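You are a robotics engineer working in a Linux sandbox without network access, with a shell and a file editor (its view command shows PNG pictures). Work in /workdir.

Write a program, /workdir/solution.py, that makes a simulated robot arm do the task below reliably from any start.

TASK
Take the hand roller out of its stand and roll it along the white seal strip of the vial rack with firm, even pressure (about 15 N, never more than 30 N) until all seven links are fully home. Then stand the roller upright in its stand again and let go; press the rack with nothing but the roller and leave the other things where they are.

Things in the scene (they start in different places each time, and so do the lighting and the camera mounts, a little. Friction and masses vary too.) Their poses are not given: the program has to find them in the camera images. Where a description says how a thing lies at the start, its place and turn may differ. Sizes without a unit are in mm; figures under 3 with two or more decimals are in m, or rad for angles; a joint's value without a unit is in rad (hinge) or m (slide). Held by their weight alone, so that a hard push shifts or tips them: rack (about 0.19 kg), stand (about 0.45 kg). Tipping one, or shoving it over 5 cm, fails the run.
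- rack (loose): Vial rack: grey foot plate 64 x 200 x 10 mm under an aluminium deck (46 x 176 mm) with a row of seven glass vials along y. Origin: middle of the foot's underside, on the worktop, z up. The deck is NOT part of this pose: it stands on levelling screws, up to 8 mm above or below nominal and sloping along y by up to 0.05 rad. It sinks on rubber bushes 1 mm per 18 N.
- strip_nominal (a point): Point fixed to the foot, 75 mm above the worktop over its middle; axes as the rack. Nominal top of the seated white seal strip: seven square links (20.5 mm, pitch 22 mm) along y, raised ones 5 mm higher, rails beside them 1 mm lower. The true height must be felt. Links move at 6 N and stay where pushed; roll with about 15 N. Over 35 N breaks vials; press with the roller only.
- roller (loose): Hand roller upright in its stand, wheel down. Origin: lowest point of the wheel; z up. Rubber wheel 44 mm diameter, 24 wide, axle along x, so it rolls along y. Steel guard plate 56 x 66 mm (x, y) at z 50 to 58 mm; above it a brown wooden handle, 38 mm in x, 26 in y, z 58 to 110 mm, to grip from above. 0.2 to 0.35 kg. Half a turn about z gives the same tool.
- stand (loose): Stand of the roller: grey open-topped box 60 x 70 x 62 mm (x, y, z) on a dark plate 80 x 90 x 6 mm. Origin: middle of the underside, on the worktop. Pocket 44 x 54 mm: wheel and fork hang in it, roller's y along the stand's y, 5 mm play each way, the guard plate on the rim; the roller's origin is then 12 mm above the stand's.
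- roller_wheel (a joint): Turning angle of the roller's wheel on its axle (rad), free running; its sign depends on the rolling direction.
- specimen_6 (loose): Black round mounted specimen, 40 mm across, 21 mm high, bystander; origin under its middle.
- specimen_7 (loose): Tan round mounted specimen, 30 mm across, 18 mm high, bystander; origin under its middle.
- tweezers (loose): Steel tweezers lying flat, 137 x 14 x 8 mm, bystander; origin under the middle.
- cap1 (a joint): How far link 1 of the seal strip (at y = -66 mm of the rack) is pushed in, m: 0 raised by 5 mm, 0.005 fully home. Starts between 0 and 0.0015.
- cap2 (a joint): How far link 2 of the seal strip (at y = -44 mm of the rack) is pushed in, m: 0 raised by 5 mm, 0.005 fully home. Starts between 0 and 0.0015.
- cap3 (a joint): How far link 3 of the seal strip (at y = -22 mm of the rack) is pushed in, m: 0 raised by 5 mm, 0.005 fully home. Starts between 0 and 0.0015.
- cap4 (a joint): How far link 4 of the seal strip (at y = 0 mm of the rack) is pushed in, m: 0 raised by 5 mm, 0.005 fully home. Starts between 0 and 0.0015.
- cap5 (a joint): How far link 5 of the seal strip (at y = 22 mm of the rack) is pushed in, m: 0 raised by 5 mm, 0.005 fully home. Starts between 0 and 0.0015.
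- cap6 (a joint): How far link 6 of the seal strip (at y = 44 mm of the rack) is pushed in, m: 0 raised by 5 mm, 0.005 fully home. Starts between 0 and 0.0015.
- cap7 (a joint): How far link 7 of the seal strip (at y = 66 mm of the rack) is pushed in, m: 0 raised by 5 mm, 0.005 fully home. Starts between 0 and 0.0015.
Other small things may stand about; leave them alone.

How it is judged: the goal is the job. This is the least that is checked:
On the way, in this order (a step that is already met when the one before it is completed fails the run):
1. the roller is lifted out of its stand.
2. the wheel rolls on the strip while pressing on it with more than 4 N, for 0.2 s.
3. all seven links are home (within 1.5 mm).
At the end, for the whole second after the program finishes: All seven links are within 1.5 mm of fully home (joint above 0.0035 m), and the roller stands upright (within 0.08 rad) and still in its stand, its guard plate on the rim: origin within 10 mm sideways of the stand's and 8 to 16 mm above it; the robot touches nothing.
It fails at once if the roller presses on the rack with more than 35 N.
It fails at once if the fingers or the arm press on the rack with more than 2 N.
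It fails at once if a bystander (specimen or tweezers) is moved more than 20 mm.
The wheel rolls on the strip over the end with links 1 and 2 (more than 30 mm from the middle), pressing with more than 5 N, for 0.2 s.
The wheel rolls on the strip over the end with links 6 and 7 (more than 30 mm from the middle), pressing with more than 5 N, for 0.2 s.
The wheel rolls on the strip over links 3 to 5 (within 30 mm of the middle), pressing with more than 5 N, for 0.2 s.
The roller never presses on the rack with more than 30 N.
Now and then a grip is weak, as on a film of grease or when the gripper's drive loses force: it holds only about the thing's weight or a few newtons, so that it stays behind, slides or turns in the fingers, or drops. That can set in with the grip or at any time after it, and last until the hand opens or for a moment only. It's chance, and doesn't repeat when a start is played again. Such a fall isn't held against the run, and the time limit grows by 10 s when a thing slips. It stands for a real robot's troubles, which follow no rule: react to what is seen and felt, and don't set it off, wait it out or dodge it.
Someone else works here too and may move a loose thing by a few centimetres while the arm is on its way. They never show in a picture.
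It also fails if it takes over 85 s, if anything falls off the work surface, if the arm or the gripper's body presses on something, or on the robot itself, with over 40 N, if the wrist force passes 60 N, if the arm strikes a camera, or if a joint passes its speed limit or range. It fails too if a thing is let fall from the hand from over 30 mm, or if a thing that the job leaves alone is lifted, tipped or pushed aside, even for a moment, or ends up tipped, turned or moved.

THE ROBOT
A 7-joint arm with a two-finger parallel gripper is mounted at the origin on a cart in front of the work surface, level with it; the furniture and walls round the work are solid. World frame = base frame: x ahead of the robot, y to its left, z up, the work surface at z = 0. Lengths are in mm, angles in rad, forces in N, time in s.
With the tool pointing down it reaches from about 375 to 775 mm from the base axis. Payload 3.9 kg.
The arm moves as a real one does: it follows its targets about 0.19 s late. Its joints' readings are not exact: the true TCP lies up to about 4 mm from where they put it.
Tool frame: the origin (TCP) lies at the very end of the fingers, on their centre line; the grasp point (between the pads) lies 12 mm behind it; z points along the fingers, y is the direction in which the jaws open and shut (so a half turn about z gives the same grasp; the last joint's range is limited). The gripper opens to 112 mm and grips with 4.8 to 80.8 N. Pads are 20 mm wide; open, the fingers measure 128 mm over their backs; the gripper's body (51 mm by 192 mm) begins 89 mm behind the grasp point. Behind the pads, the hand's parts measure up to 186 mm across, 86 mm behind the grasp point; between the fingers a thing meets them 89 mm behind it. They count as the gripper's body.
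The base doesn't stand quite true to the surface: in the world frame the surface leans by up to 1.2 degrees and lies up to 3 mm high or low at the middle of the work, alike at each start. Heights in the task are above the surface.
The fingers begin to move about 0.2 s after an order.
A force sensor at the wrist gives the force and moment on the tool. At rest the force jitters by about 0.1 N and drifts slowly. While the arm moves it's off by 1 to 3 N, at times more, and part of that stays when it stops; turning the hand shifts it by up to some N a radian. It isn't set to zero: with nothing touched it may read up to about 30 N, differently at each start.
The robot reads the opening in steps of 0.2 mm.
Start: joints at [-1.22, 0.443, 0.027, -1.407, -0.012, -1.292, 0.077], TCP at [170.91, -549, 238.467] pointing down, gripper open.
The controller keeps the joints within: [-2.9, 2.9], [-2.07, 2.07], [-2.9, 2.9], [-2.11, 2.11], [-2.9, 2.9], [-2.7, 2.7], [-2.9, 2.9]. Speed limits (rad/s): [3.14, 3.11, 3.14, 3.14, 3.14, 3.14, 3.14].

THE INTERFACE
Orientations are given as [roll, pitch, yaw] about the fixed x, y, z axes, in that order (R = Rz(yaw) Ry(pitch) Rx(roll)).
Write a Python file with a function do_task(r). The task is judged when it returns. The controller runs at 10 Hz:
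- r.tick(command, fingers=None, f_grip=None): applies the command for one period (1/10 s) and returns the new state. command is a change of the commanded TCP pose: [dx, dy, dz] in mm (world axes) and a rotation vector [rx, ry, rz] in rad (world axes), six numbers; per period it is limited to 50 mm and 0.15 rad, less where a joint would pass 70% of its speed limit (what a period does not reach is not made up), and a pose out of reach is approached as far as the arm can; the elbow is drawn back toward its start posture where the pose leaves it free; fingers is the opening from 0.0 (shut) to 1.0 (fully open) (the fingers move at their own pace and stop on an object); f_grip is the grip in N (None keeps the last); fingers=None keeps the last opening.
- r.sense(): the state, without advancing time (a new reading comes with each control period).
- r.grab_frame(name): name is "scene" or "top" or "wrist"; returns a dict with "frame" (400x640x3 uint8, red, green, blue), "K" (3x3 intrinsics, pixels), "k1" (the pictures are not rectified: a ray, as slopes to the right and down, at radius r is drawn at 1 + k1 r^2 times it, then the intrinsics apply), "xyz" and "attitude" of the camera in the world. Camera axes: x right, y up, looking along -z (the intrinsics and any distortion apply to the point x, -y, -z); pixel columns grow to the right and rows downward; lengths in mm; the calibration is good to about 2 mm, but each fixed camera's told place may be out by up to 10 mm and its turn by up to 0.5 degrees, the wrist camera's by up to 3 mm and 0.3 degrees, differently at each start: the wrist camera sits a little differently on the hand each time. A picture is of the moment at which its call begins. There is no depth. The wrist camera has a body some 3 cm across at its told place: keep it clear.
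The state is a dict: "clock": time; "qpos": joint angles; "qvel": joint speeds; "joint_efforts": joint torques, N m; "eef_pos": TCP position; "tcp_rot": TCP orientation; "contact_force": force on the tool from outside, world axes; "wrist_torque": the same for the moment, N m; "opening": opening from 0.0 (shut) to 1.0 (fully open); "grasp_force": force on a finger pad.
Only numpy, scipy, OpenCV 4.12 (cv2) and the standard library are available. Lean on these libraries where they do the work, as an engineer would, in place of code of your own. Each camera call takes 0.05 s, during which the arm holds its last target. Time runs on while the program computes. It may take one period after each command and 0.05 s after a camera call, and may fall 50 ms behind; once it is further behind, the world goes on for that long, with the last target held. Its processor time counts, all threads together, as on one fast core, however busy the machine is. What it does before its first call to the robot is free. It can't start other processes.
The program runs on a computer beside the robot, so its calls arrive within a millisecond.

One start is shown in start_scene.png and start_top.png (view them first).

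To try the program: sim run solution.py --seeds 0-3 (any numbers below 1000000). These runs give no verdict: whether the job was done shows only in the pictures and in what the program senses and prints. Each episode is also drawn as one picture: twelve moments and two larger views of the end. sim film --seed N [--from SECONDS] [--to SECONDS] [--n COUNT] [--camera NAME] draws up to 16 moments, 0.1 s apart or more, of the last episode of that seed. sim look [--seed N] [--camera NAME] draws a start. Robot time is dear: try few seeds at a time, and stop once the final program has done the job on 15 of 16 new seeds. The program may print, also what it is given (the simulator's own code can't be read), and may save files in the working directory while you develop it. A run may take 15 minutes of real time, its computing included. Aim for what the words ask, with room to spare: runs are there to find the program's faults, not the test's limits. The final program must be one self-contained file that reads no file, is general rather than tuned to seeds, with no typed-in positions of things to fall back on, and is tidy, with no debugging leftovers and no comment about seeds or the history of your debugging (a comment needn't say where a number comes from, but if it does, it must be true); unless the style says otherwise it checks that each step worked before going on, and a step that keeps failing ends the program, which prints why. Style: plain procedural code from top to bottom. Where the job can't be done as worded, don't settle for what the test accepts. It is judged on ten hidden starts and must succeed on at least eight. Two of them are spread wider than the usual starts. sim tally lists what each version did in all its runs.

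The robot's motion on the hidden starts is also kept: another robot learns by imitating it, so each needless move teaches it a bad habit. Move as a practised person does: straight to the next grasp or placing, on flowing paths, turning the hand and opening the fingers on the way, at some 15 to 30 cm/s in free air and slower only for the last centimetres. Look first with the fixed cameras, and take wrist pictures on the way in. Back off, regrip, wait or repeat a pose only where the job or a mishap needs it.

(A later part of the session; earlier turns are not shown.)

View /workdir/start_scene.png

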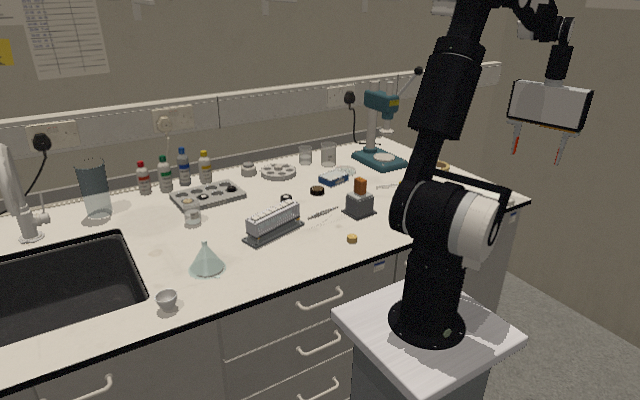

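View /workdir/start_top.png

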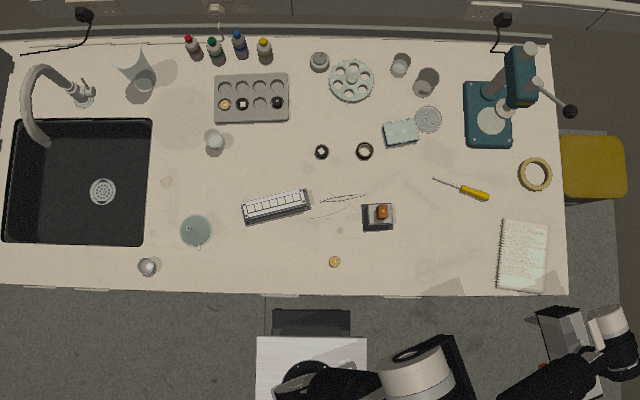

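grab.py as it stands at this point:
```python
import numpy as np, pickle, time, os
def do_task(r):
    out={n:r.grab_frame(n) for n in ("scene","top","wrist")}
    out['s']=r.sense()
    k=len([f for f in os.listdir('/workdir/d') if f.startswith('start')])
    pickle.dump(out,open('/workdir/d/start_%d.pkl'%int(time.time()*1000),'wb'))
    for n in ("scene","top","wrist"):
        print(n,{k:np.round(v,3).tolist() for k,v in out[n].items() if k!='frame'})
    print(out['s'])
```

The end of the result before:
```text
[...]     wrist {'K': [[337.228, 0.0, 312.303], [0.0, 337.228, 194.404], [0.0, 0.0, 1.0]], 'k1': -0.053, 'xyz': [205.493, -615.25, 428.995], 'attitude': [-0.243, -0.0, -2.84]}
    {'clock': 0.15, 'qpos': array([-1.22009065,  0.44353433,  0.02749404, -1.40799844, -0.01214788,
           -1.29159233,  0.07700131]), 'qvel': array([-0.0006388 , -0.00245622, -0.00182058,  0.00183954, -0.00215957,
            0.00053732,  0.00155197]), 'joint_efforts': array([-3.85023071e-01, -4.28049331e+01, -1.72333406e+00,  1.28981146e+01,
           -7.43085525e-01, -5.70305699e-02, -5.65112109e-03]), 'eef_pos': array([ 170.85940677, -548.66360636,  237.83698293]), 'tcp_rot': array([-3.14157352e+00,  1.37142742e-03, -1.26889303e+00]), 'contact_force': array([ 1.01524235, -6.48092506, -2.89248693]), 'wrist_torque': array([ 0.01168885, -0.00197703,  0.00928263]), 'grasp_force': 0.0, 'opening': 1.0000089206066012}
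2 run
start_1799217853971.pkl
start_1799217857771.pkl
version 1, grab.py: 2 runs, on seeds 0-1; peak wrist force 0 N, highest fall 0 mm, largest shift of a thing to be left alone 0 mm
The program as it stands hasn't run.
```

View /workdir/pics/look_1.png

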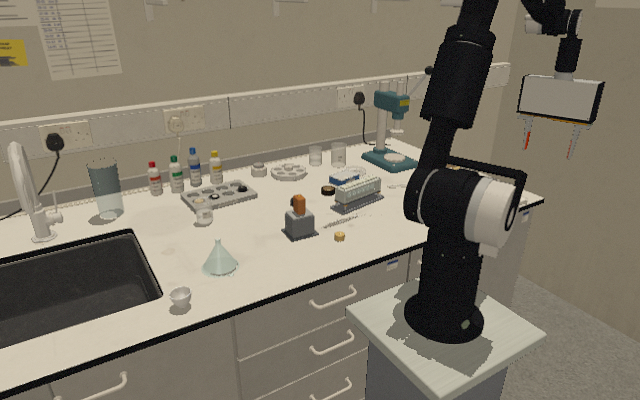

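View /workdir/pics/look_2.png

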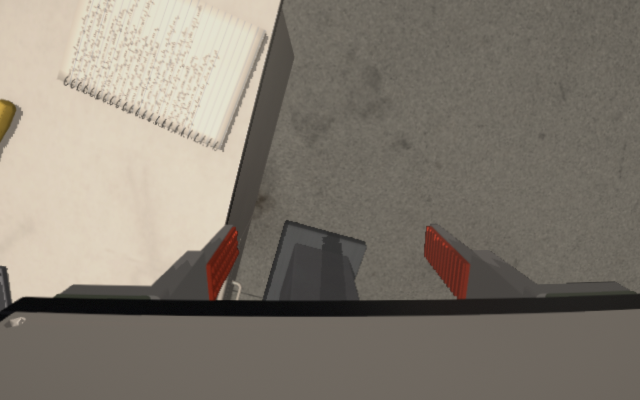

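```bash
cd /workdir; sim run grab.py --seeds 2-13 | grep -E "seed|top"; i=0; for f in $(ls d/start_1799*.pkl); do mv $f d/s$i.pkl; i=$((i+1)); done; cat > mont.py <<'E'
import pickle,cv2,numpy as np
T=[];S=[]
for i in range(14):
    d=pickle.load(open(f'd/s{i}.pkl','rb'))
    T.append(cv2.resize(d['top']['frame'][110:300,180:470,::-1],None,fx=2,fy=2,interpolation=cv2.INTER_CUBIC))
    S.append(cv2.resize(d['scene']['frame'][130:300,180:440,::-1],None,fx=2,fy=2,interpolation=cv2.INTER_CUBIC))
for n,L in(('T',T),('S',S)):
    L.append(L[0]*0)
    cv2.imwrite(f'd/{n}.png',np.vstack([np.hstack(L[i:i+3]) for i in range(0,15,3)]))
E
python3 mont.py
```

View /workdir/d/T.png

View /workdir/d/S.png

```text
seed 2: ran (1.45 s)
    top {'K': [[466.151, 0.0, 312.302], [0.0, 466.151, 197.549], [0.0, 0.0, 1.0]], 'k1': -0.125, 'xyz': [298.701, 10.053, 1402.375], 'attitude': [0.168, 0.002, -1.6]}
seed 3: ran (1.45 s)
    top {'K': [[466.151, 0.0, 312.302], [0.0, 466.151, 197.549], [0.0, 0.0, 1.0]], 'k1': -0.125, 'xyz': [313.587, 9.837, 1396.709], 'attitude': [0.153, -0.004, -1.583]}
seed 4: ran (1.45 s)
    top {'K': [[466.151, 0.0, 312.302], [0.0, 466.151, 197.549], [0.0, 0.0, 1.0]], 'k1': -0.125, 'xyz': [312.605, 16.856, 1364.077], 'attitude': [0.172, -0.01, -1.606]}
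seed 5: ran (1.45 s)
    top {'K': [[466.151, 0.0, 312.302], [0.0, 466.151, 197.549], [0.0, 0.0, 1.0]], 'k1': -0.125, 'xyz': [287.738, 16.526, 1394.833], 'attitude': [0.179, -0.007, -1.593]}
seed 6: ran (1.45 s)
    top {'K': [[466.151, 0.0, 312.302], [0.0, 466.151, 197.549], [0.0, 0.0, 1.0]], 'k1': -0.125, 'xyz': [293.682, -1.173, 1398.817], 'attitude': [0.164, -0.008, -1.546]}
seed 7: ran (1.45 s)
    top {'K': [[466.151, 0.0, 312.302], [0.0, 466.151, 197.549], [0.0, 0.0, 1.0]], 'k1': -0.125, 'xyz': [309.859, 26.061, 1366.874], 'attitude': [0.157, -0.032, -1.585]}
seed 8: ran (1.45 s)
    top {'K': [[466.151, 0.0, 312.302], [0.0, 466.151, 197.549], [0.0, 0.0, 1.0]], 'k1': -0.125, 'xyz': [286.596, 21.042, 1390.564], 'attitude': [0.183, -0.017, -1.601]}
seed 9: ran (1.45 s)
    top {'K': [[466.151, 0.0, 312.302], [0.0, 466.151, 197.549], [0.0, 0.0, 1.0]], 'k1': -0.125, 'xyz': [287.876, 13.967, 1394.643], 'attitude': [0.183, 0.005, -1.562]}
seed 10: ran (1.45 s)
    top {'K': [[466.151, 0.0, 312.302], [0.0, 466.151, 197.549], [0.0, 0.0, 1.0]], 'k1': -0.125, 'xyz': [300.561, 10.453, 1400.247], 'attitude': [0.164, -0.014, -1.601]}
seed 11: ran (1.45 s)
    top {'K': [[466.151, 0.0, 312.302], [0.0, 466.151, 197.549], [0.0, 0.0, 1.0]], 'k1': -0.125, 'xyz': [286.938, 14.787, 1368.361], 'attitude': [0.187, -0.008, -1.56]}
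seed 12: ran (1.45 s)
    top {'K': [[466.151, 0.0, 312.302], [0.0, 466.151, 197.549], [0.0, 0.0, 1.0]], 'k1': -0.125, 'xyz': [290.152, 9.308, 1398.772], 'attitude': [0.175, -0.01, -1.549]}
seed 13: ran (1.45 s)
    top {'K': [[466.151, 0.0, 312.302], [0.0, 466.151, 197.549], [0.0, 0.0, 1.0]], 'k1': -0.125, 'xyz': [311.718, 3.788, 1379.159], 'attitude': [0.155, 0.012, -1.59]}
```

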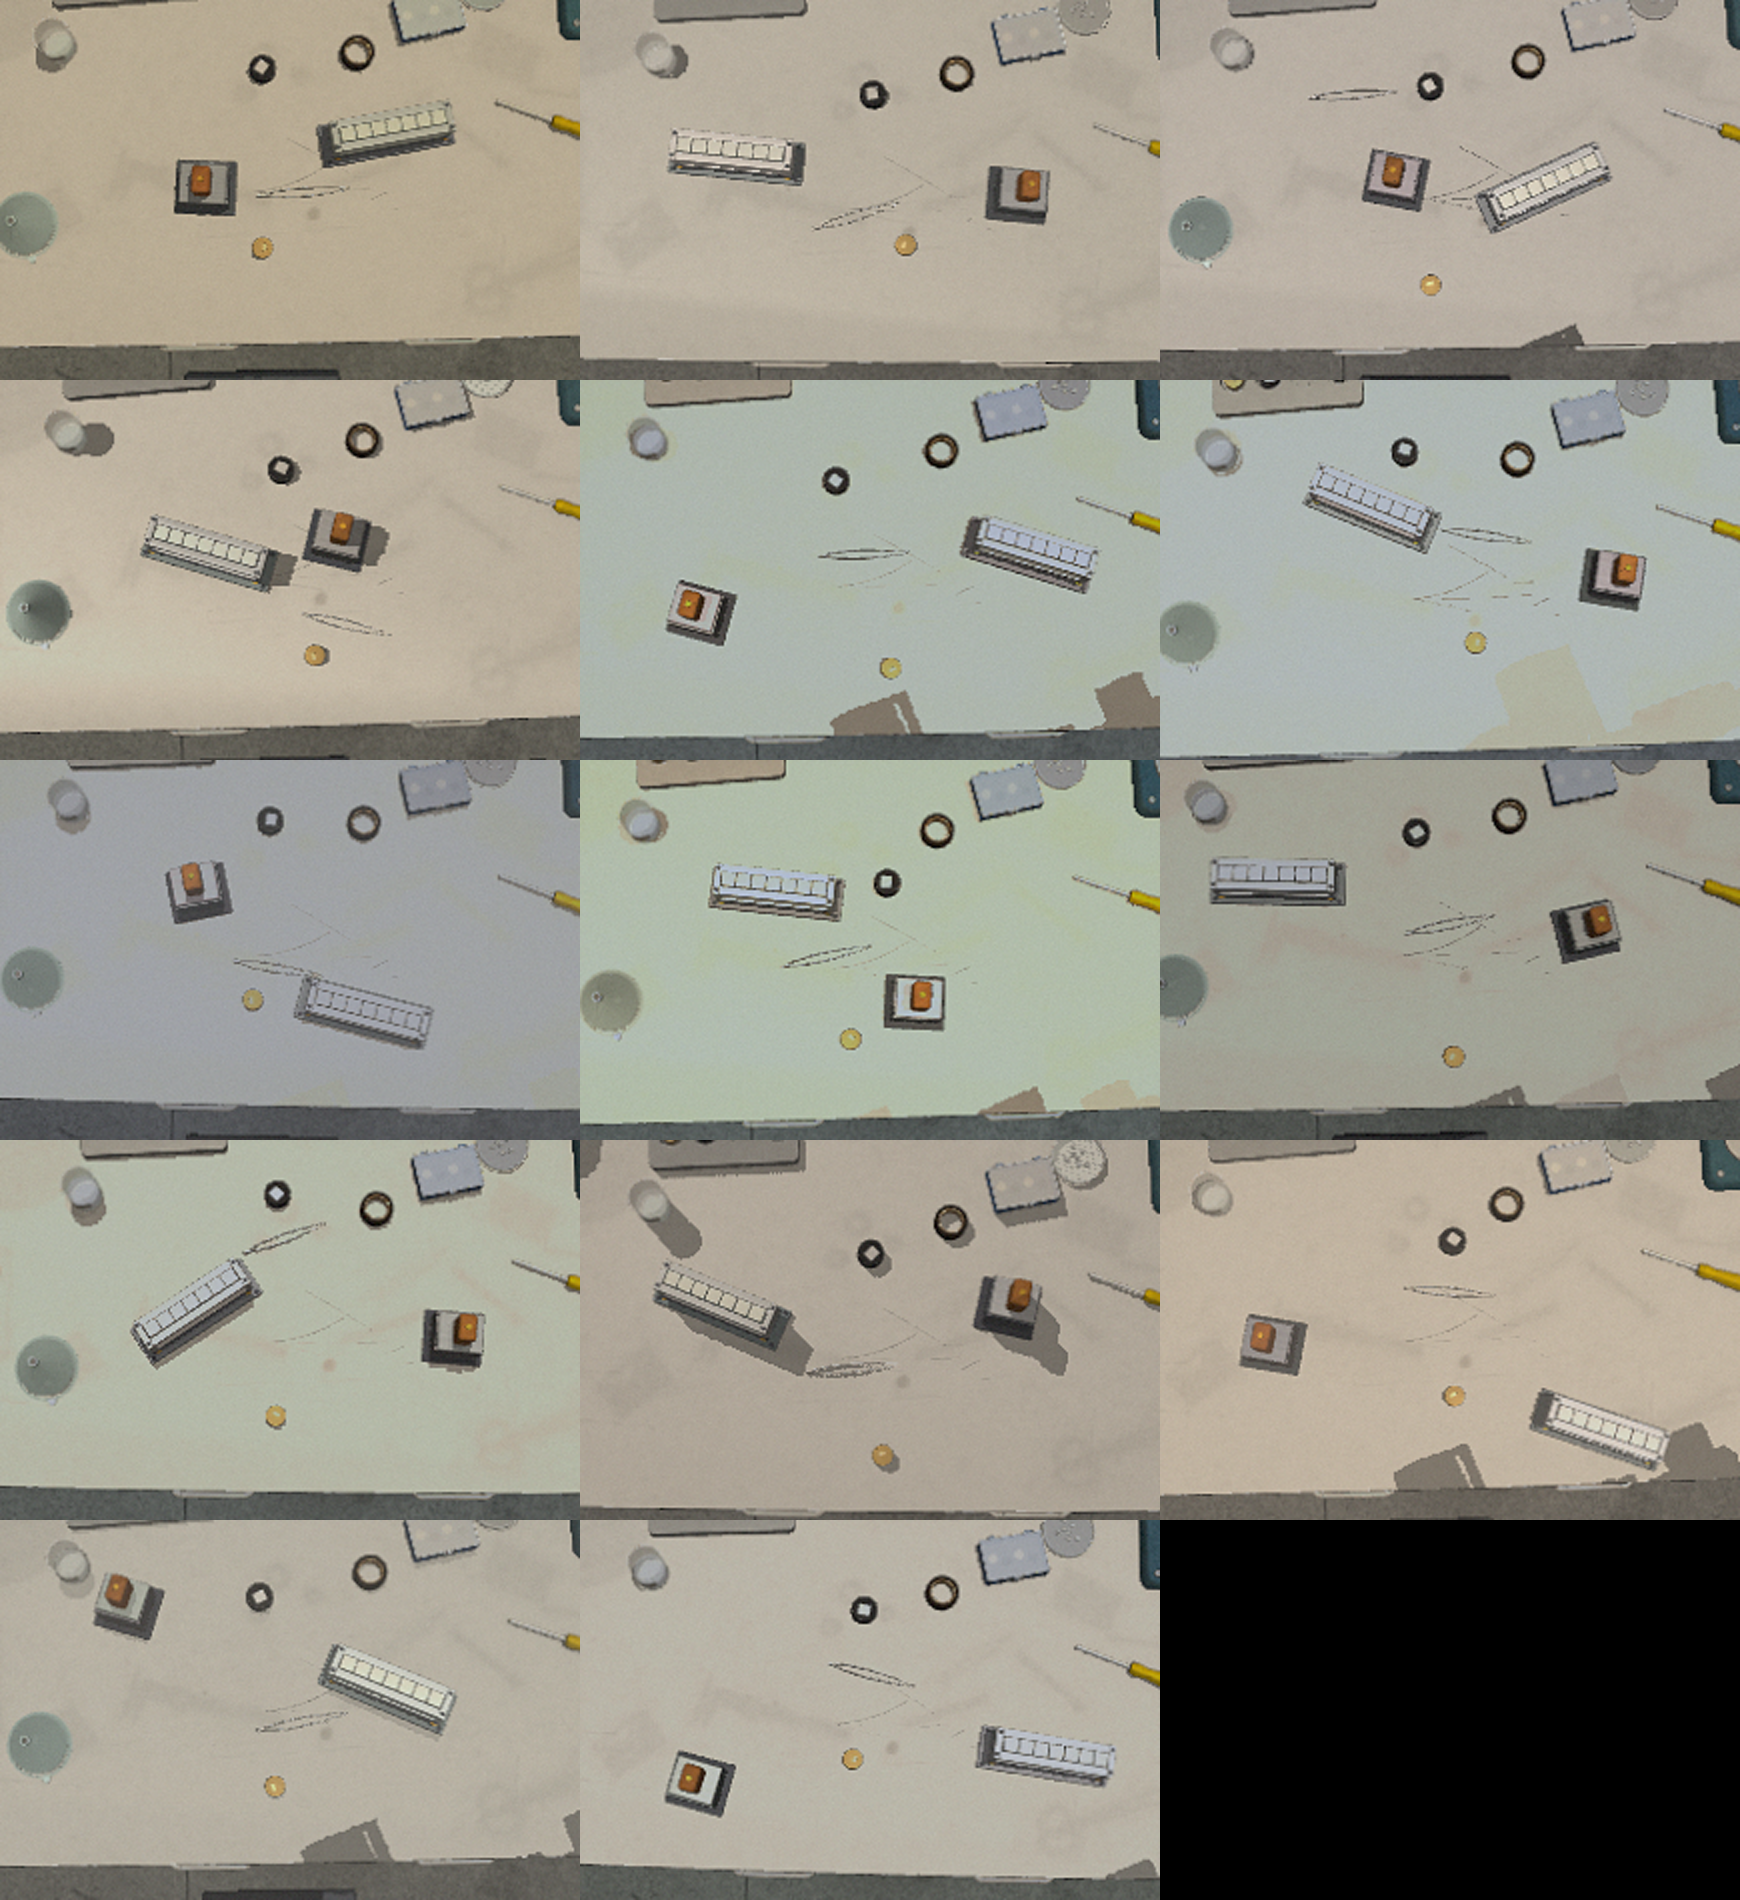

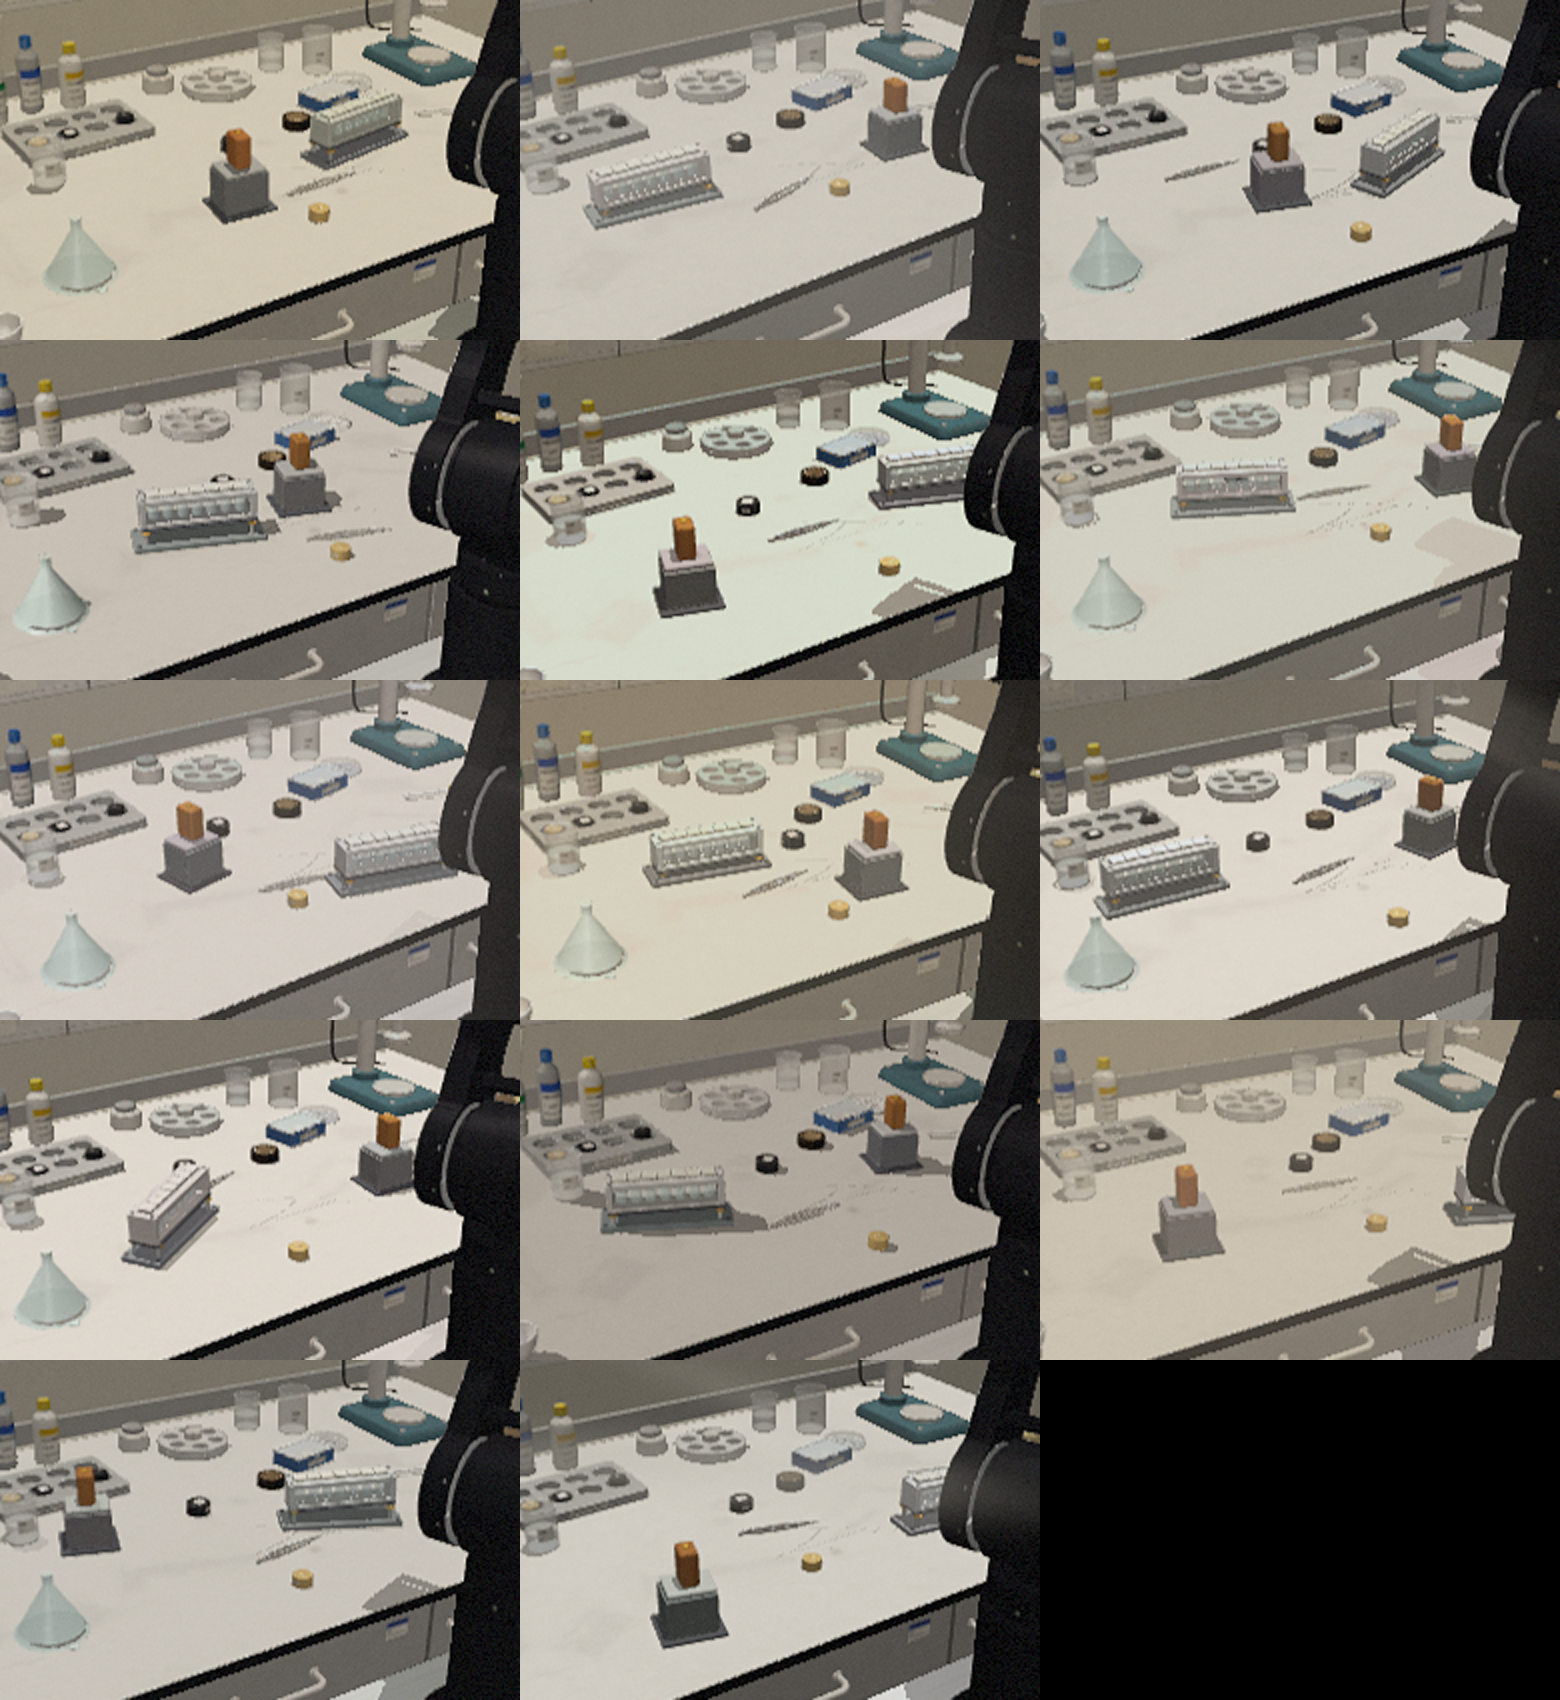

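```bash
cd /workdir; cat > lib0.py <<'E'
import numpy as np, cv2, pickle
from scipy.spatial.transform import Rotation as Rot
def camR(f): return Rot.from_euler('xyz',f['attitude']).as_matrix()@np.diag([1,-1,-1])
def project(f,P):
    c=(np.asarray(P,float)-f['xyz'])@camR(f); s=c[...,:2]/c[...,2:]
    s=s*(1+f['k1']*(s*s).sum(-1,keepdims=True)); K=np.asarray(f['K'])
    return s*[K[0,0],K[1,1]]+K[:2,2]
def back(f,uv,z):
    K=np.asarray(f['K']); d=(np.asarray(uv,float)-K[:2,2])/K[0,0]; s=d.copy()
    for _ in range(10): s=d/(1+f['k1']*(s*s).sum())
    v=camR(f)@np.r_[s,1]; return f['xyz']+v*(z-f['xyz'][2])/v[2]
def rectify(f,c,yaw,z,hx,hy,res):
    a=np.arange(-hx,hx+1e-6,res); b=np.arange(-hy,hy+1e-6,res)
    A,B=np.meshgrid(a,b,indexing='ij'); C,S=np.cos(yaw),np.sin(yaw)
    P=np.stack([c[0]+C*A-S*B,c[1]+S*A+C*B,0*A+z],-1); uv=project(f,P).astype('f4')
    return cv2.remap(f['frame'],uv[...,0],uv[...,1],cv2.INTER_CUBIC)
E
python3 -c "
from lib0 import *
f=pickle.load(open('d/s0.pkl','rb'))['top']
for uv,z in(((180+201/2,110+178/2),122),((180+337/2,110+135/2),75),((180+447/2,110+117/2),75)): print(back(f,uv,z))
"
```

```text
[490.21697991  91.79968411 122.        ]
[555.0165927 -98.2121135  75.       ]
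[ 578.60271889 -256.40477244   75.        ]
```

```bash
cd /workdir; cat > ex1.py <<'E'
import numpy as np, pickle
from scipy.spatial.transform import Rotation as Rot
def do_task(r):
    L=[];F=[]
    s=r.sense(); cmd=np.r_[s['eef_pos'],s['tcp_rot'][2]]
    def go(t,v=250,wait=5,**k):
        nonlocal cmd
        a=cmd.copy(); t=np.array(t,float); n=int(max(np.linalg.norm(t[:3]-a[:3])/v*15,abs(t[3]-a[3])*15,4))
        for i in range(1,n+1+wait):
            u=min(i/n,1); u=u*u*(3-2*u); p=a+(t-a)*u; d=p-cmd; cmd=p
            s=r.tick([*d[:3],0,0,d[3]],**k); L.append((cmd.copy(),s))
    def pic():
        F.append((r.sense(),r.grab_frame('wrist')))
    go([540,-177,260,0.148]);pic()
    go([567,-177,170,0.148]);pic()
    go([490,-50,240,0]);pic()
    go([490,92,200,0]);pic()
    go([490,92,140,0],fingers=.6);pic()
    go([490,92,85,0],v=100);pic()
    pickle.dump((L,F),open('/workdir/d/ex1.pkl','wb'))
E
sim run ex1.py --seeds 0; python3 -c "
from lib0 import *
np.set_printoptions(precision=2,suppress=True,linewidth=200)
L,F=pickle.load(open('d/ex1.pkl','rb'))
for c,s in L: print(round(s['clock'],2),c,s['eef_pos']-c[:3],s['tcp_rot'],s['contact_force'],round(s['opening'],3))
for s,f in F:
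    R=Rot.from_euler('xyz',s['tcp_rot']).as_matrix(); print(R.T@(f['xyz']-s['eef_pos']),Rot.from_matrix(R.T@camR(f)).as_euler('xyz',degrees=True))
I=[f['frame'][...,::-1] for s,f in F]
cv2.imwrite('d/o.png',np.vstack([np.hstack(I[i:i+2]) for i in (0,2,4)]))
"
```

View /workdir/d/o.png

```text
seed 0: ran (11.1 s)
  peaks (forces smoothed over 0.04 s; joint_speed as a share of its limit): {'wrist_N': 1.57, 'joint_speed': 0.17}
seed 0 drawn, picture: /workdir/pics/film_15_0.png
1 run
0.1 [ 172.01 -547.5   237.9    -1.26] [-1.09 -1.15 -0.08] [-3.14  0.   -1.27] [  3.53   6.58 -11.15] 1.0
0.2 [ 175.29 -544.19  238.1    -1.25] [-4.42 -4.44 -0.28] [-3.14  0.   -1.27] [  3.37   6.63 -11.35] 1.0
0.3 [ 180.58 -538.86  238.42   -1.23] [-9.41 -8.68 -0.26] [-3.14  0.   -1.27] [  2.9    6.09 -10.91] 1.0
0.4 [ 187.73 -531.67  238.85   -1.2 ] [-13.5  -11.67  -0.41] [-3.14  0.   -1.25] [  2.34   6.39 -10.72] 1.0
0.5 [ 196.59 -522.75  239.38   -1.17] [-15.45 -14.77  -0.47] [-3.14  0.   -1.23] [  3.09   6.48 -10.97] 1.0
0.6 [ 207.01 -512.26  240.     -1.13] [-17.72 -17.76  -0.44] [-3.14  0.   -1.2 ] [  2.47   6.33 -11.31] 1.0
0.7 [ 218.84 -500.34  240.71   -1.08] [-20.07 -20.56  -0.5 ] [-3.14  0.   -1.16] [  2.14   6.48 -11.22] 1.0
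0.8 [ 231.94 -487.16  241.5    -1.03] [-22.35 -23.13  -0.57] [-3.14  0.   -1.12] [  2.36   6.84 -11.77] 1.0
0.9 [ 246.15 -472.85  242.35   -0.98] [-24.45 -25.41  -0.7 ] [-3.14  0.   -1.08] [  2.23   6.06 -11.6 ] 1.0
1.0 [ 261.33 -457.57  243.26   -0.92] [-26.36 -27.48  -0.81] [-3.14 -0.   -1.02] [  2.82   6.83 -12.04] 1.0
1.1 [ 277.33 -441.46  244.23   -0.86] [-27.99 -29.25  -0.89] [-3.14 -0.   -0.97] [  2.63   6.6  -11.61] 1.0
1.2 [ 293.99 -424.68  245.23   -0.8 ] [-29.39 -30.77  -0.99] [-3.14 -0.   -0.91] [  3.38   7.6  -11.73] 1.0
1.3 [ 311.18 -407.38  246.26   -0.73] [-30.61 -32.02  -1.06] [-3.14 -0.   -0.85] [  0.95   6.42 -11.52] 1.0
1.4 [ 328.73 -389.71  247.31   -0.66] [-31.5  -32.94  -1.04] [-3.14 -0.   -0.79] [  2.13   8.15 -11.81] 1.0
1.5 [ 346.51 -371.8   248.38   -0.59] [-32.14 -33.58  -1.08] [-3.14 -0.   -0.72] [  2.35   7.7  -11.31] 1.0
1.6 [ 364.37 -353.83  249.45   -0.53] [-32.46 -34.05  -1.07] [-3.14 -0.   -0.65] [  1.92   7.63 -10.92] 1.0
1.7 [ 382.15 -335.93  250.52   -0.46] [-32.21 -34.44  -1.02] [ 3.14 -0.   -0.59] [  1.6   6.5 -11.4] 1.0
1.8 [ 399.7  -318.25  251.57   -0.39] [-31.37 -34.69  -1.  ] [ 3.14 -0.   -0.52] [  0.77   6.87 -11.66] 1.0
1.9 [ 416.89 -300.95  252.61   -0.32] [-30.63 -34.24  -1.41] [ 3.14 -0.01 -0.45] [  2.17   5.82 -11.21] 1.0
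2.0 [ 433.55 -284.17  253.61   -0.26] [-31.64 -32.13  -2.26] [ 3.14 -0.   -0.38] [  1.15   6.2  -11.63] 1.0
2.1 [ 449.55 -268.06  254.57   -0.2 ] [-31.16 -30.75  -0.7 ] [ 3.14 -0.   -0.32] [  0.89   6.13 -10.64] 1.0
2.2 [ 464.73 -252.78  255.48   -0.14] [-29.75 -29.51   1.37] [ 3.14 -0.01 -0.25] [ -0.22   5.7  -10.93] 1.0
2.3 [ 478.94 -238.48  256.33   -0.09] [-28.18 -27.77   1.83] [ 3.14 -0.01 -0.19] [  0.93   7.01 -10.52] 1.0
2.4 [ 492.04 -225.29  257.12   -0.04] [-26.39 -25.76   1.91] [ 3.14 -0.01 -0.13] [  0.99   5.71 -12.12] 1.0
2.5 [ 503.87 -213.38  257.83    0.01] [-24.26 -23.6    2.02] [ 3.14 -0.01 -0.08] [  0.32   5.68 -11.58] 1.0
2.6 [ 514.29 -202.88  258.46    0.05] [-21.45 -21.51   1.38] [ 3.14 -0.   -0.03] [  0.47   4.8  -11.43] 1.0
2.7 [ 523.15 -193.97  258.99    0.08] [-18.54 -18.98   0.45] [ 3.14 -0.    0.01] [  0.7    6.18 -12.19] 1.0
2.8 [ 530.3  -186.77  259.42    0.11] [-15.5  -16.03  -0.07] [ 3.14 -0.    0.05] [  1.52   5.36 -12.21] 1.0
2.9 [ 535.59 -181.44  259.74    0.13] [-12.23 -12.78  -0.18] [ 3.14 -0.    0.08] [  1.26   4.9  -10.91] 1.0
3.0 [ 538.87 -178.14  259.93    0.14] [-8.55 -8.9  -0.04] [-3.14 -0.    0.11] [  0.23   4.03 -11.03] 1.0
3.1 [ 540.   -177.    260.      0.15] [-3.92 -3.42  0.19] [-3.14 -0.    0.13] [  1.26   6.05 -10.95] 1.0
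3.2 [ 540.   -177.    260.      0.15] [-0.71 -0.08  0.43] [-3.14 -0.    0.15] [  0.62   5.17 -11.28] 1.0
3.3 [ 540.   -177.    260.      0.15] [-0.17 -0.78  0.65] [3.14 0.   0.15] [  0.56   5.   -11.28] 1.0
3.4 [ 540.   -177.    260.      0.15] [-0.19 -1.71  0.87] [3.14 0.   0.15] [  0.28   4.76 -11.11] 1.0
3.5 [ 540.   -177.    260.      0.15] [-0.12 -1.22  0.81] [3.14 0.   0.15] [  0.34   5.28 -11.25] 1.0
3.6 [ 540.   -177.    260.      0.15] [-0.05 -0.91  0.78] [3.14 0.   0.15] [  0.06   5.21 -11.4 ] 1.0
3.75 [ 542.81 -177.    250.64    0.15] [-2.96 -0.67  9.84] [3.14 0.   0.15] [  0.38   5.12 -11.16] 1.0
3.85 [ 549.5  -177.    228.32    0.15] [-8.6  -0.67 29.14] [3.14 0.   0.15] [ -0.17   5.04 -10.15] 1.0
3.95 [ 557.5  -177.    201.68    0.15] [-9.98 -1.01 44.47] [ 3.14 -0.01  0.15] [  0.43   5.41 -10.5 ] 1.0
4.05 [ 564.19 -177.    179.36    0.15] [-10.62   0.08  45.88] [-3.14 -0.    0.15] [  0.67   4.97 -10.78] 1.0
4.15 [ 567.   -177.    170.      0.15] [-7.05  1.1  32.25] [-3.14 -0.    0.15] [  1.04   4.34 -12.26] 1.0
4.25 [ 567.   -177.    170.      0.15] [-2.67  1.28 14.4 ] [-3.14 -0.    0.15] [  1.13   4.43 -11.76] 1.0
4.35 [ 567.   -177.    170.      0.15] [-0.8   0.8   5.27] [-3.14  0.    0.15] [  0.54   4.57 -12.69] 1.0
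4.45 [ 567.   -177.    170.      0.15] [-0.01  0.06  2.66] [-3.14 -0.    0.15] [  0.73   5.31 -11.79] 1.0
4.55 [ 567.   -177.    170.      0.15] [ 0.14 -0.86  2.08] [ 3.14 -0.    0.15] [  0.81   5.34 -11.21] 1.0
4.65 [ 567.   -177.    170.      0.15] [-0.23 -1.65  1.64] [3.14 0.   0.15] [  0.57   4.76 -11.27] 1.0
4.8 [ 564.36 -172.64  172.4     0.14] [ 1.75 -5.13 -1.74] [3.14 0.   0.15] [  0.38   4.84 -11.73] 1.0
4.9 [ 557.28 -160.97  178.83    0.13] [  8.46 -14.81  -8.45] [-3.14  0.    0.15] [  1.31   4.15 -10.72] 1.0
5.0 [ 547.04 -144.07  188.15    0.11] [ 14.25 -24.92 -17.43] [-3.14  0.01  0.14] [  1.39   3.82 -12.28] 1.0
5.1 [ 534.89 -124.04  199.19    0.09] [ 20.01 -32.75 -21.22] [-3.14  0.    0.12] [ -0.44   4.74 -12.73] 1.0
5.2 [ 522.11 -102.96  210.81    0.06] [ 24.33 -37.25 -22.03] [ 3.14 -0.    0.1 ] [  1.     3.58 -12.33] 1.0
5.3 [509.96 -82.93 221.85   0.04] [ 25.22 -37.93 -21.79] [ 3.14 -0.    0.08] [  1.5    4.51 -11.95] 1.0
5.4 [499.72 -66.03 231.17   0.02] [ 23.69 -34.73 -19.75] [ 3.14 -0.    0.06] [ -0.35   6.19 -12.68] 1.0
5.5 [492.64 -54.36 237.6    0.01] [ 19.58 -27.64 -15.62] [ 3.14 -0.    0.04] [ -0.54   5.   -10.91] 1.0
5.6 [490. -50. 240.   0.] [ 13.   -16.6   -9.33] [ 3.14 -0.    0.02] [ -0.03   6.27 -10.41] 1.0
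5.7 [490. -50. 240.   0.] [ 6.64 -6.54 -3.57] [ 3.14 -0.    0.01] [  0.3    5.78 -10.6 ] 1.0
5.8 [490. -50. 240.   0.] [ 3.01 -2.33 -0.98] [ 3.14 -0.    0.01] [  0.61   5.82 -11.08] 1.0
5.9 [490. -50. 240.   0.] [ 1.37 -1.22 -0.33] [ 3.14 -0.    0.  ] [  0.71   5.11 -11.  ] 1.0
6.0 [490. -50. 240.   0.] [ 0.54 -0.99 -0.22] [3.14 0.   0.  ] [  1.16   5.58 -11.02] 1.0
6.1 [490. -50. 240.   0.] [-0.16 -0.82 -0.22] [-3.14  0.   -0.  ] [  0.82   5.83 -11.32] 1.0
6.25 [490.   -43.9  238.28   0.  ] [-0.81 -6.62  1.58] [ 3.14  0.   -0.  ] [  0.61   5.08 -11.37] 1.0
6.35 [490.   -27.81 233.75   0.  ] [ -0.76 -20.05   6.14] [ 3.14  0.   -0.  ] [  0.5    4.56 -10.84] 1.0
6.45 [490.    -5.07 227.34   0.  ] [ -0.75 -34.05  10.8 ] [ 3.14  0.   -0.  ] [  0.61   4.92 -11.21] 1.0
6.55 [490.  21. 220.   0.] [ -0.79 -45.24  14.03] [ 3.14  0.   -0.01] [ -0.64   3.45 -11.52] 1.0
6.65 [490.    47.07 212.66   0.  ] [ -0.6  -49.81  16.75] [-3.14 -0.   -0.01] [  1.68   4.5  -11.59] 1.0
6.75 [490.    69.81 206.25   0.  ] [ -0.27 -47.    17.74] [-3.14 -0.   -0.01] [  0.69   5.33 -10.94] 1.0
6.85 [490.    85.9  201.72   0.  ] [ -0.18 -38.87  15.81] [-3.14 -0.01 -0.01] [  1.87   5.64 -10.28] 1.0
6.95 [490.  92. 200.   0.] [ -0.42 -24.45  11.71] [-3.14 -0.   -0.01] [  0.31   6.16 -10.93] 1.0
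7.05 [490.  92. 200.   0.] [ -0.55 -10.74   7.57] [-3.14 -0.   -0.  ] [  0.61   5.72 -10.79] 1.0
7.15 [490.  92. 200.   0.] [-0.37 -3.87  4.51] [-3.14 -0.   -0.  ] [  0.91   6.11 -10.67] 1.0
7.25 [490.  92. 200.   0.] [-0.6  -0.15  2.34] [-3.14 -0.    0.  ] [  0.66   5.67 -12.02] 1.0
7.35 [490.  92. 200.   0.] [-0.88  0.88  1.02] [-3.14  0.    0.  ] [  1.04   5.56 -11.07] 1.0
7.45 [490.  92. 200.   0.] [-1.17 -0.45  0.26] [3.14 0.   0.  ] [  0.79   5.37 -11.42] 1.0
7.6 [490.    92.   190.62   0.  ] [-1.25 -1.71  8.85] [ 3.14  0.   -0.  ] [  0.61   5.47 -11.22] 1.0
7.7 [490.  92. 170.   0.] [ 1.78 -0.88 27.11] [ 3.14 -0.    0.  ] [  0.96   5.92 -10.2 ] 1.0
7.8 [490.    92.   149.38   0.  ] [ 3.02 -0.15 36.43] [-3.14 -0.01 -0.  ] [  0.94   6.05 -10.35] 0.93
7.9 [490.  92. 140.   0.] [ 2.5  -0.28 28.32] [ 3.14 -0.   -0.  ] [  0.77   6.42 -10.93] 0.825
8.0 [490.  92. 140.   0.] [ 1.67 -0.41 13.15] [ 3.14 -0.    0.  ] [  0.09   5.24 -12.04] 0.715
8.1 [490.  92. 140.   0.] [ 0.88 -0.44  5.02] [3.14 0.   0.  ] [  0.83   5.74 -11.58] 0.619
8.2 [490.  92. 140.   0.] [ 0.72 -0.37  2.37] [ 3.14 -0.    0.  ] [  0.51   5.45 -11.36] 0.603
8.3 [490.  92. 140.   0.] [ 0.68 -0.33  1.69] [ 3.14 -0.   -0.  ] [  0.73   5.3  -11.18] 0.6
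8.4 [490.  92. 140.   0.] [ 0.5  -0.31  1.35] [-3.14 -0.   -0.  ] [  0.49   5.18 -10.9 ] 0.6
8.55 [490.    92.   137.64   0.  ] [ 0.04 -0.44  3.15] [ 3.14 -0.   -0.  ] [  0.51   5.36 -11.1 ] 0.6
8.65 [490.    92.   131.41   0.  ] [ 0.49 -0.26  8.42] [-3.14 -0.    0.  ] [  0.77   4.76 -10.96] 0.6
8.75 [490.   92.  122.6   0. ] [ 0.55 -0.23 13.66] [-3.14 -0.    0.  ] [  1.24   5.66 -10.79] 0.6
8.85 [490.   92.  112.5   0. ] [ 0.4  -0.27 17.21] [-3.14 -0.   -0.  ] [  0.12   5.75 -11.47] 0.6
8.95 [490.   92.  102.4   0. ] [ 0.22 -0.29 18.6 ] [-3.14 -0.   -0.  ] [ -0.66   4.68 -11.39] 0.6
9.05 [490.    92.    93.59   0.  ] [ 0.09 -0.33 17.74] [ 3.14  0.   -0.  ] [ -0.04   4.78 -11.14] 0.6
9.15 [490.    92.    87.36   0.  ] [-0.06 -0.31 14.56] [3.14 0.   0.  ] [  1.11   5.51 -11.11] 0.6
9.25 [490.  92.  85.   0.] [-0.22 -0.41  9.06] [ 3.14  0.   -0.  ] [  0.7    5.36 -11.34] 0.6
9.35 [490.  92.  85.   0.] [-0.29 -0.43  3.93] [ 3.14  0.   -0.  ] [  1.17   5.45 -11.74] 0.6
9.45 [490.  92.  85.   0.] [-0.19 -0.42  1.7 ] [ 3.14  0.   -0.  ] [  0.58   5.43 -11.42] 0.6
9.55 [490.  92.  85.   0.] [ 0.04 -0.39  1.1 ] [ 3.14  0.   -0.  ] [  0.8    5.33 -11.45] 0.6
9.65 [490.  92.  85.   0.] [-0.06 -0.42  0.88] [ 3.14 -0.   -0.  ] [  0.71   5.02 -11.2 ] 0.6
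9.75 [490.  92.  85.   0.] [-0.32 -0.46  0.67] [ 3.14  0.   -0.  ] [  0.56   4.96 -11.34] 0.6
[  73.62  -13.27 -191.26] [-13.87   0.02  90.03]
[  73.61  -13.24 -191.28] [-13.87   0.02  90.04]
[  73.62  -13.26 -191.29] [-13.87   0.02  90.03]
[  73.63  -13.25 -191.29] [-13.87   0.01  90.04]
[  73.62  -13.25 -191.28] [-13.87   0.02  90.04]
[  73.63  -13.27 -191.28] [-13.87   0.01  90.03]
```

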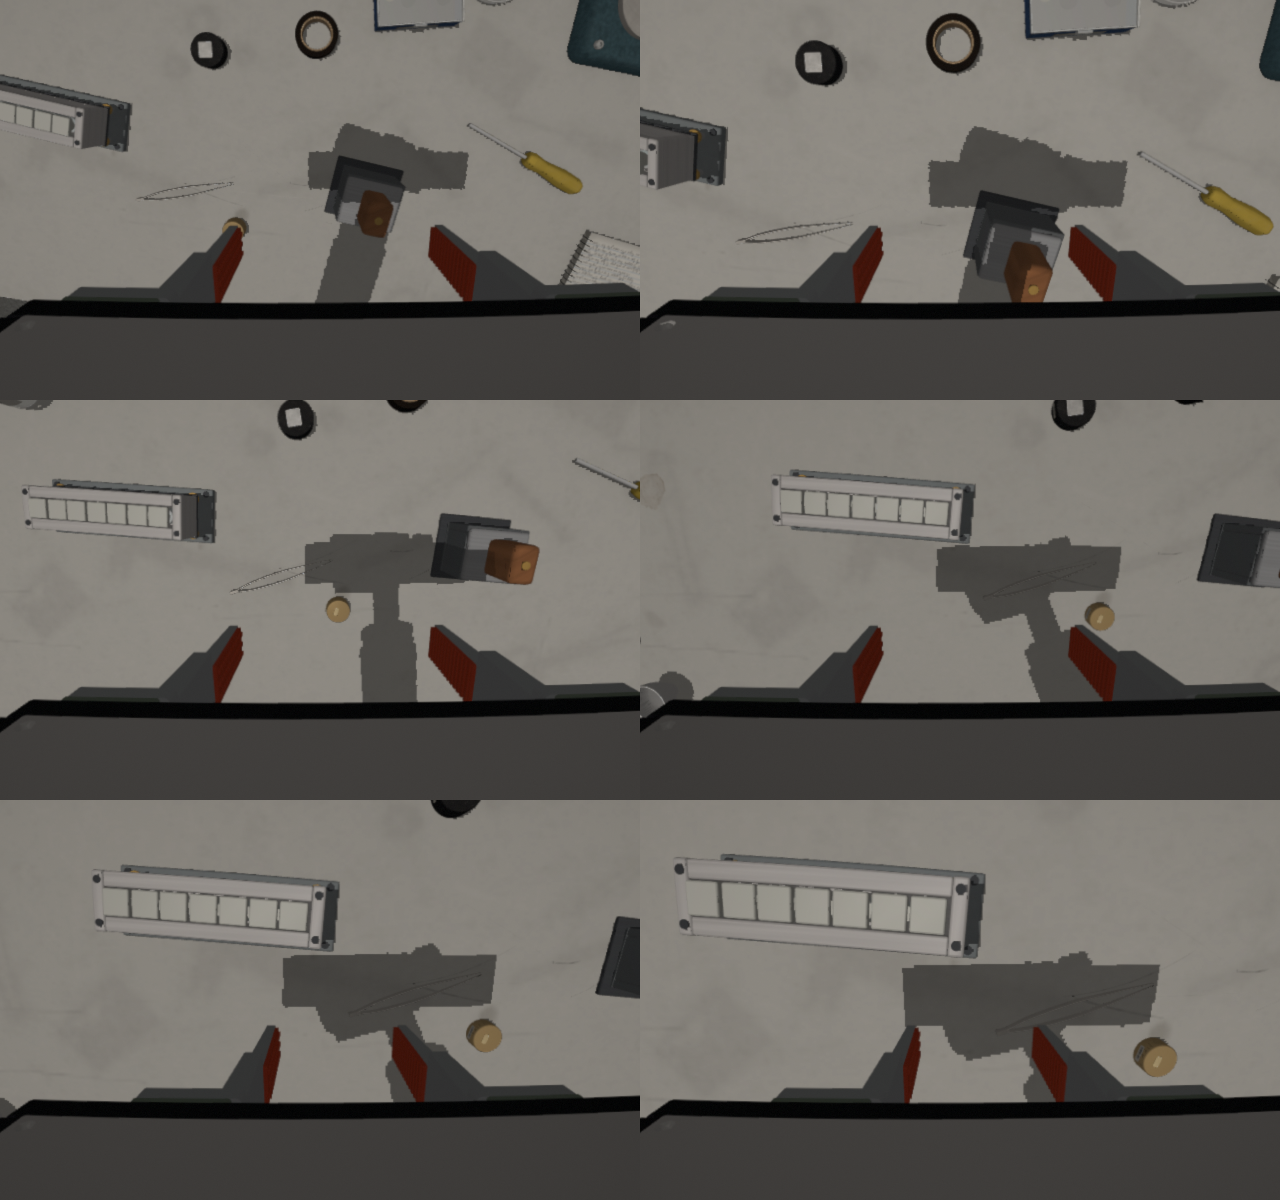

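```bash
cd /workdir; python3 -c "
from lib0 import *
import os
X=[314.541,309.505,298.701,313.587,312.605,287.738,293.682,309.859,286.596,287.876,300.561,286.938,290.152,311.718]
for i in range(14):
    d=pickle.load(open(f'd/s{i}.pkl','rb')); k=int(np.argmin(abs(np.array(X)-d['top']['xyz'][0]))); print(i,k); os.rename(f'd/s{i}.pkl',f'd/start{k}.pkl')
L,F=pickle.load(open('d/ex1.pkl','rb'))
z=lambda i,x,y,w,h,s:cv2.resize(F[i][1]['frame'][y:y+h,x:x+w,::-1],None,fx=s,fy=s,interpolation=cv2.INTER_CUBIC)
o=np.vstack([z(5,20,40,360,130,4),np.hstack([z(0,310,140,120,120,4),z(1,310,180,120,120,4),z(2,425,100,120,120,4)])])
cv2.imwrite('d/o.png',cv2.convertScaleAbs(o,alpha=1.5))
f=pickle.load(open('d/start0.pkl','rb'))['top']
for uv,z in(((180+451/2,110+183/2),122),((180+105/2,110+146/2),75),((180+198/2,110+153/2),75)): print(back(f,uv,z))
print(back(F[0][1],(377,221),122),back(F[1][1],(393,290),122),back(F[2][1],(526,166),122))
print(back(F[5][1],(67,100),80),back(F[5][1],(288,114),80),back(F[3][1],(151,102),80),back(F[3][1],(297,112),80))
"
```

View /workdir/d/o.png

```text
0 1
1 0
2 3
3 2
4 5
5 4
6 6
7 8
8 7
9 9
10 11
11 10
12 13
13 12
[ 519.26515762 -238.28661338  122.        ]
[579.93488558 245.12424858  75.        ]
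[569.83539271 111.99848983  75.        ]
[ 512.04547628 -236.34757514  122.        ] [ 510.46490019 -239.00313064  122.        ] [ 514.41669755 -239.77848492  122.        ]
[571.32415941 247.31267825  80.        ] [561.90251946 118.59985042  80.        ] [571.42798722 250.55926523  80.        ] [561.71699694 118.44374282  80.        ]
```

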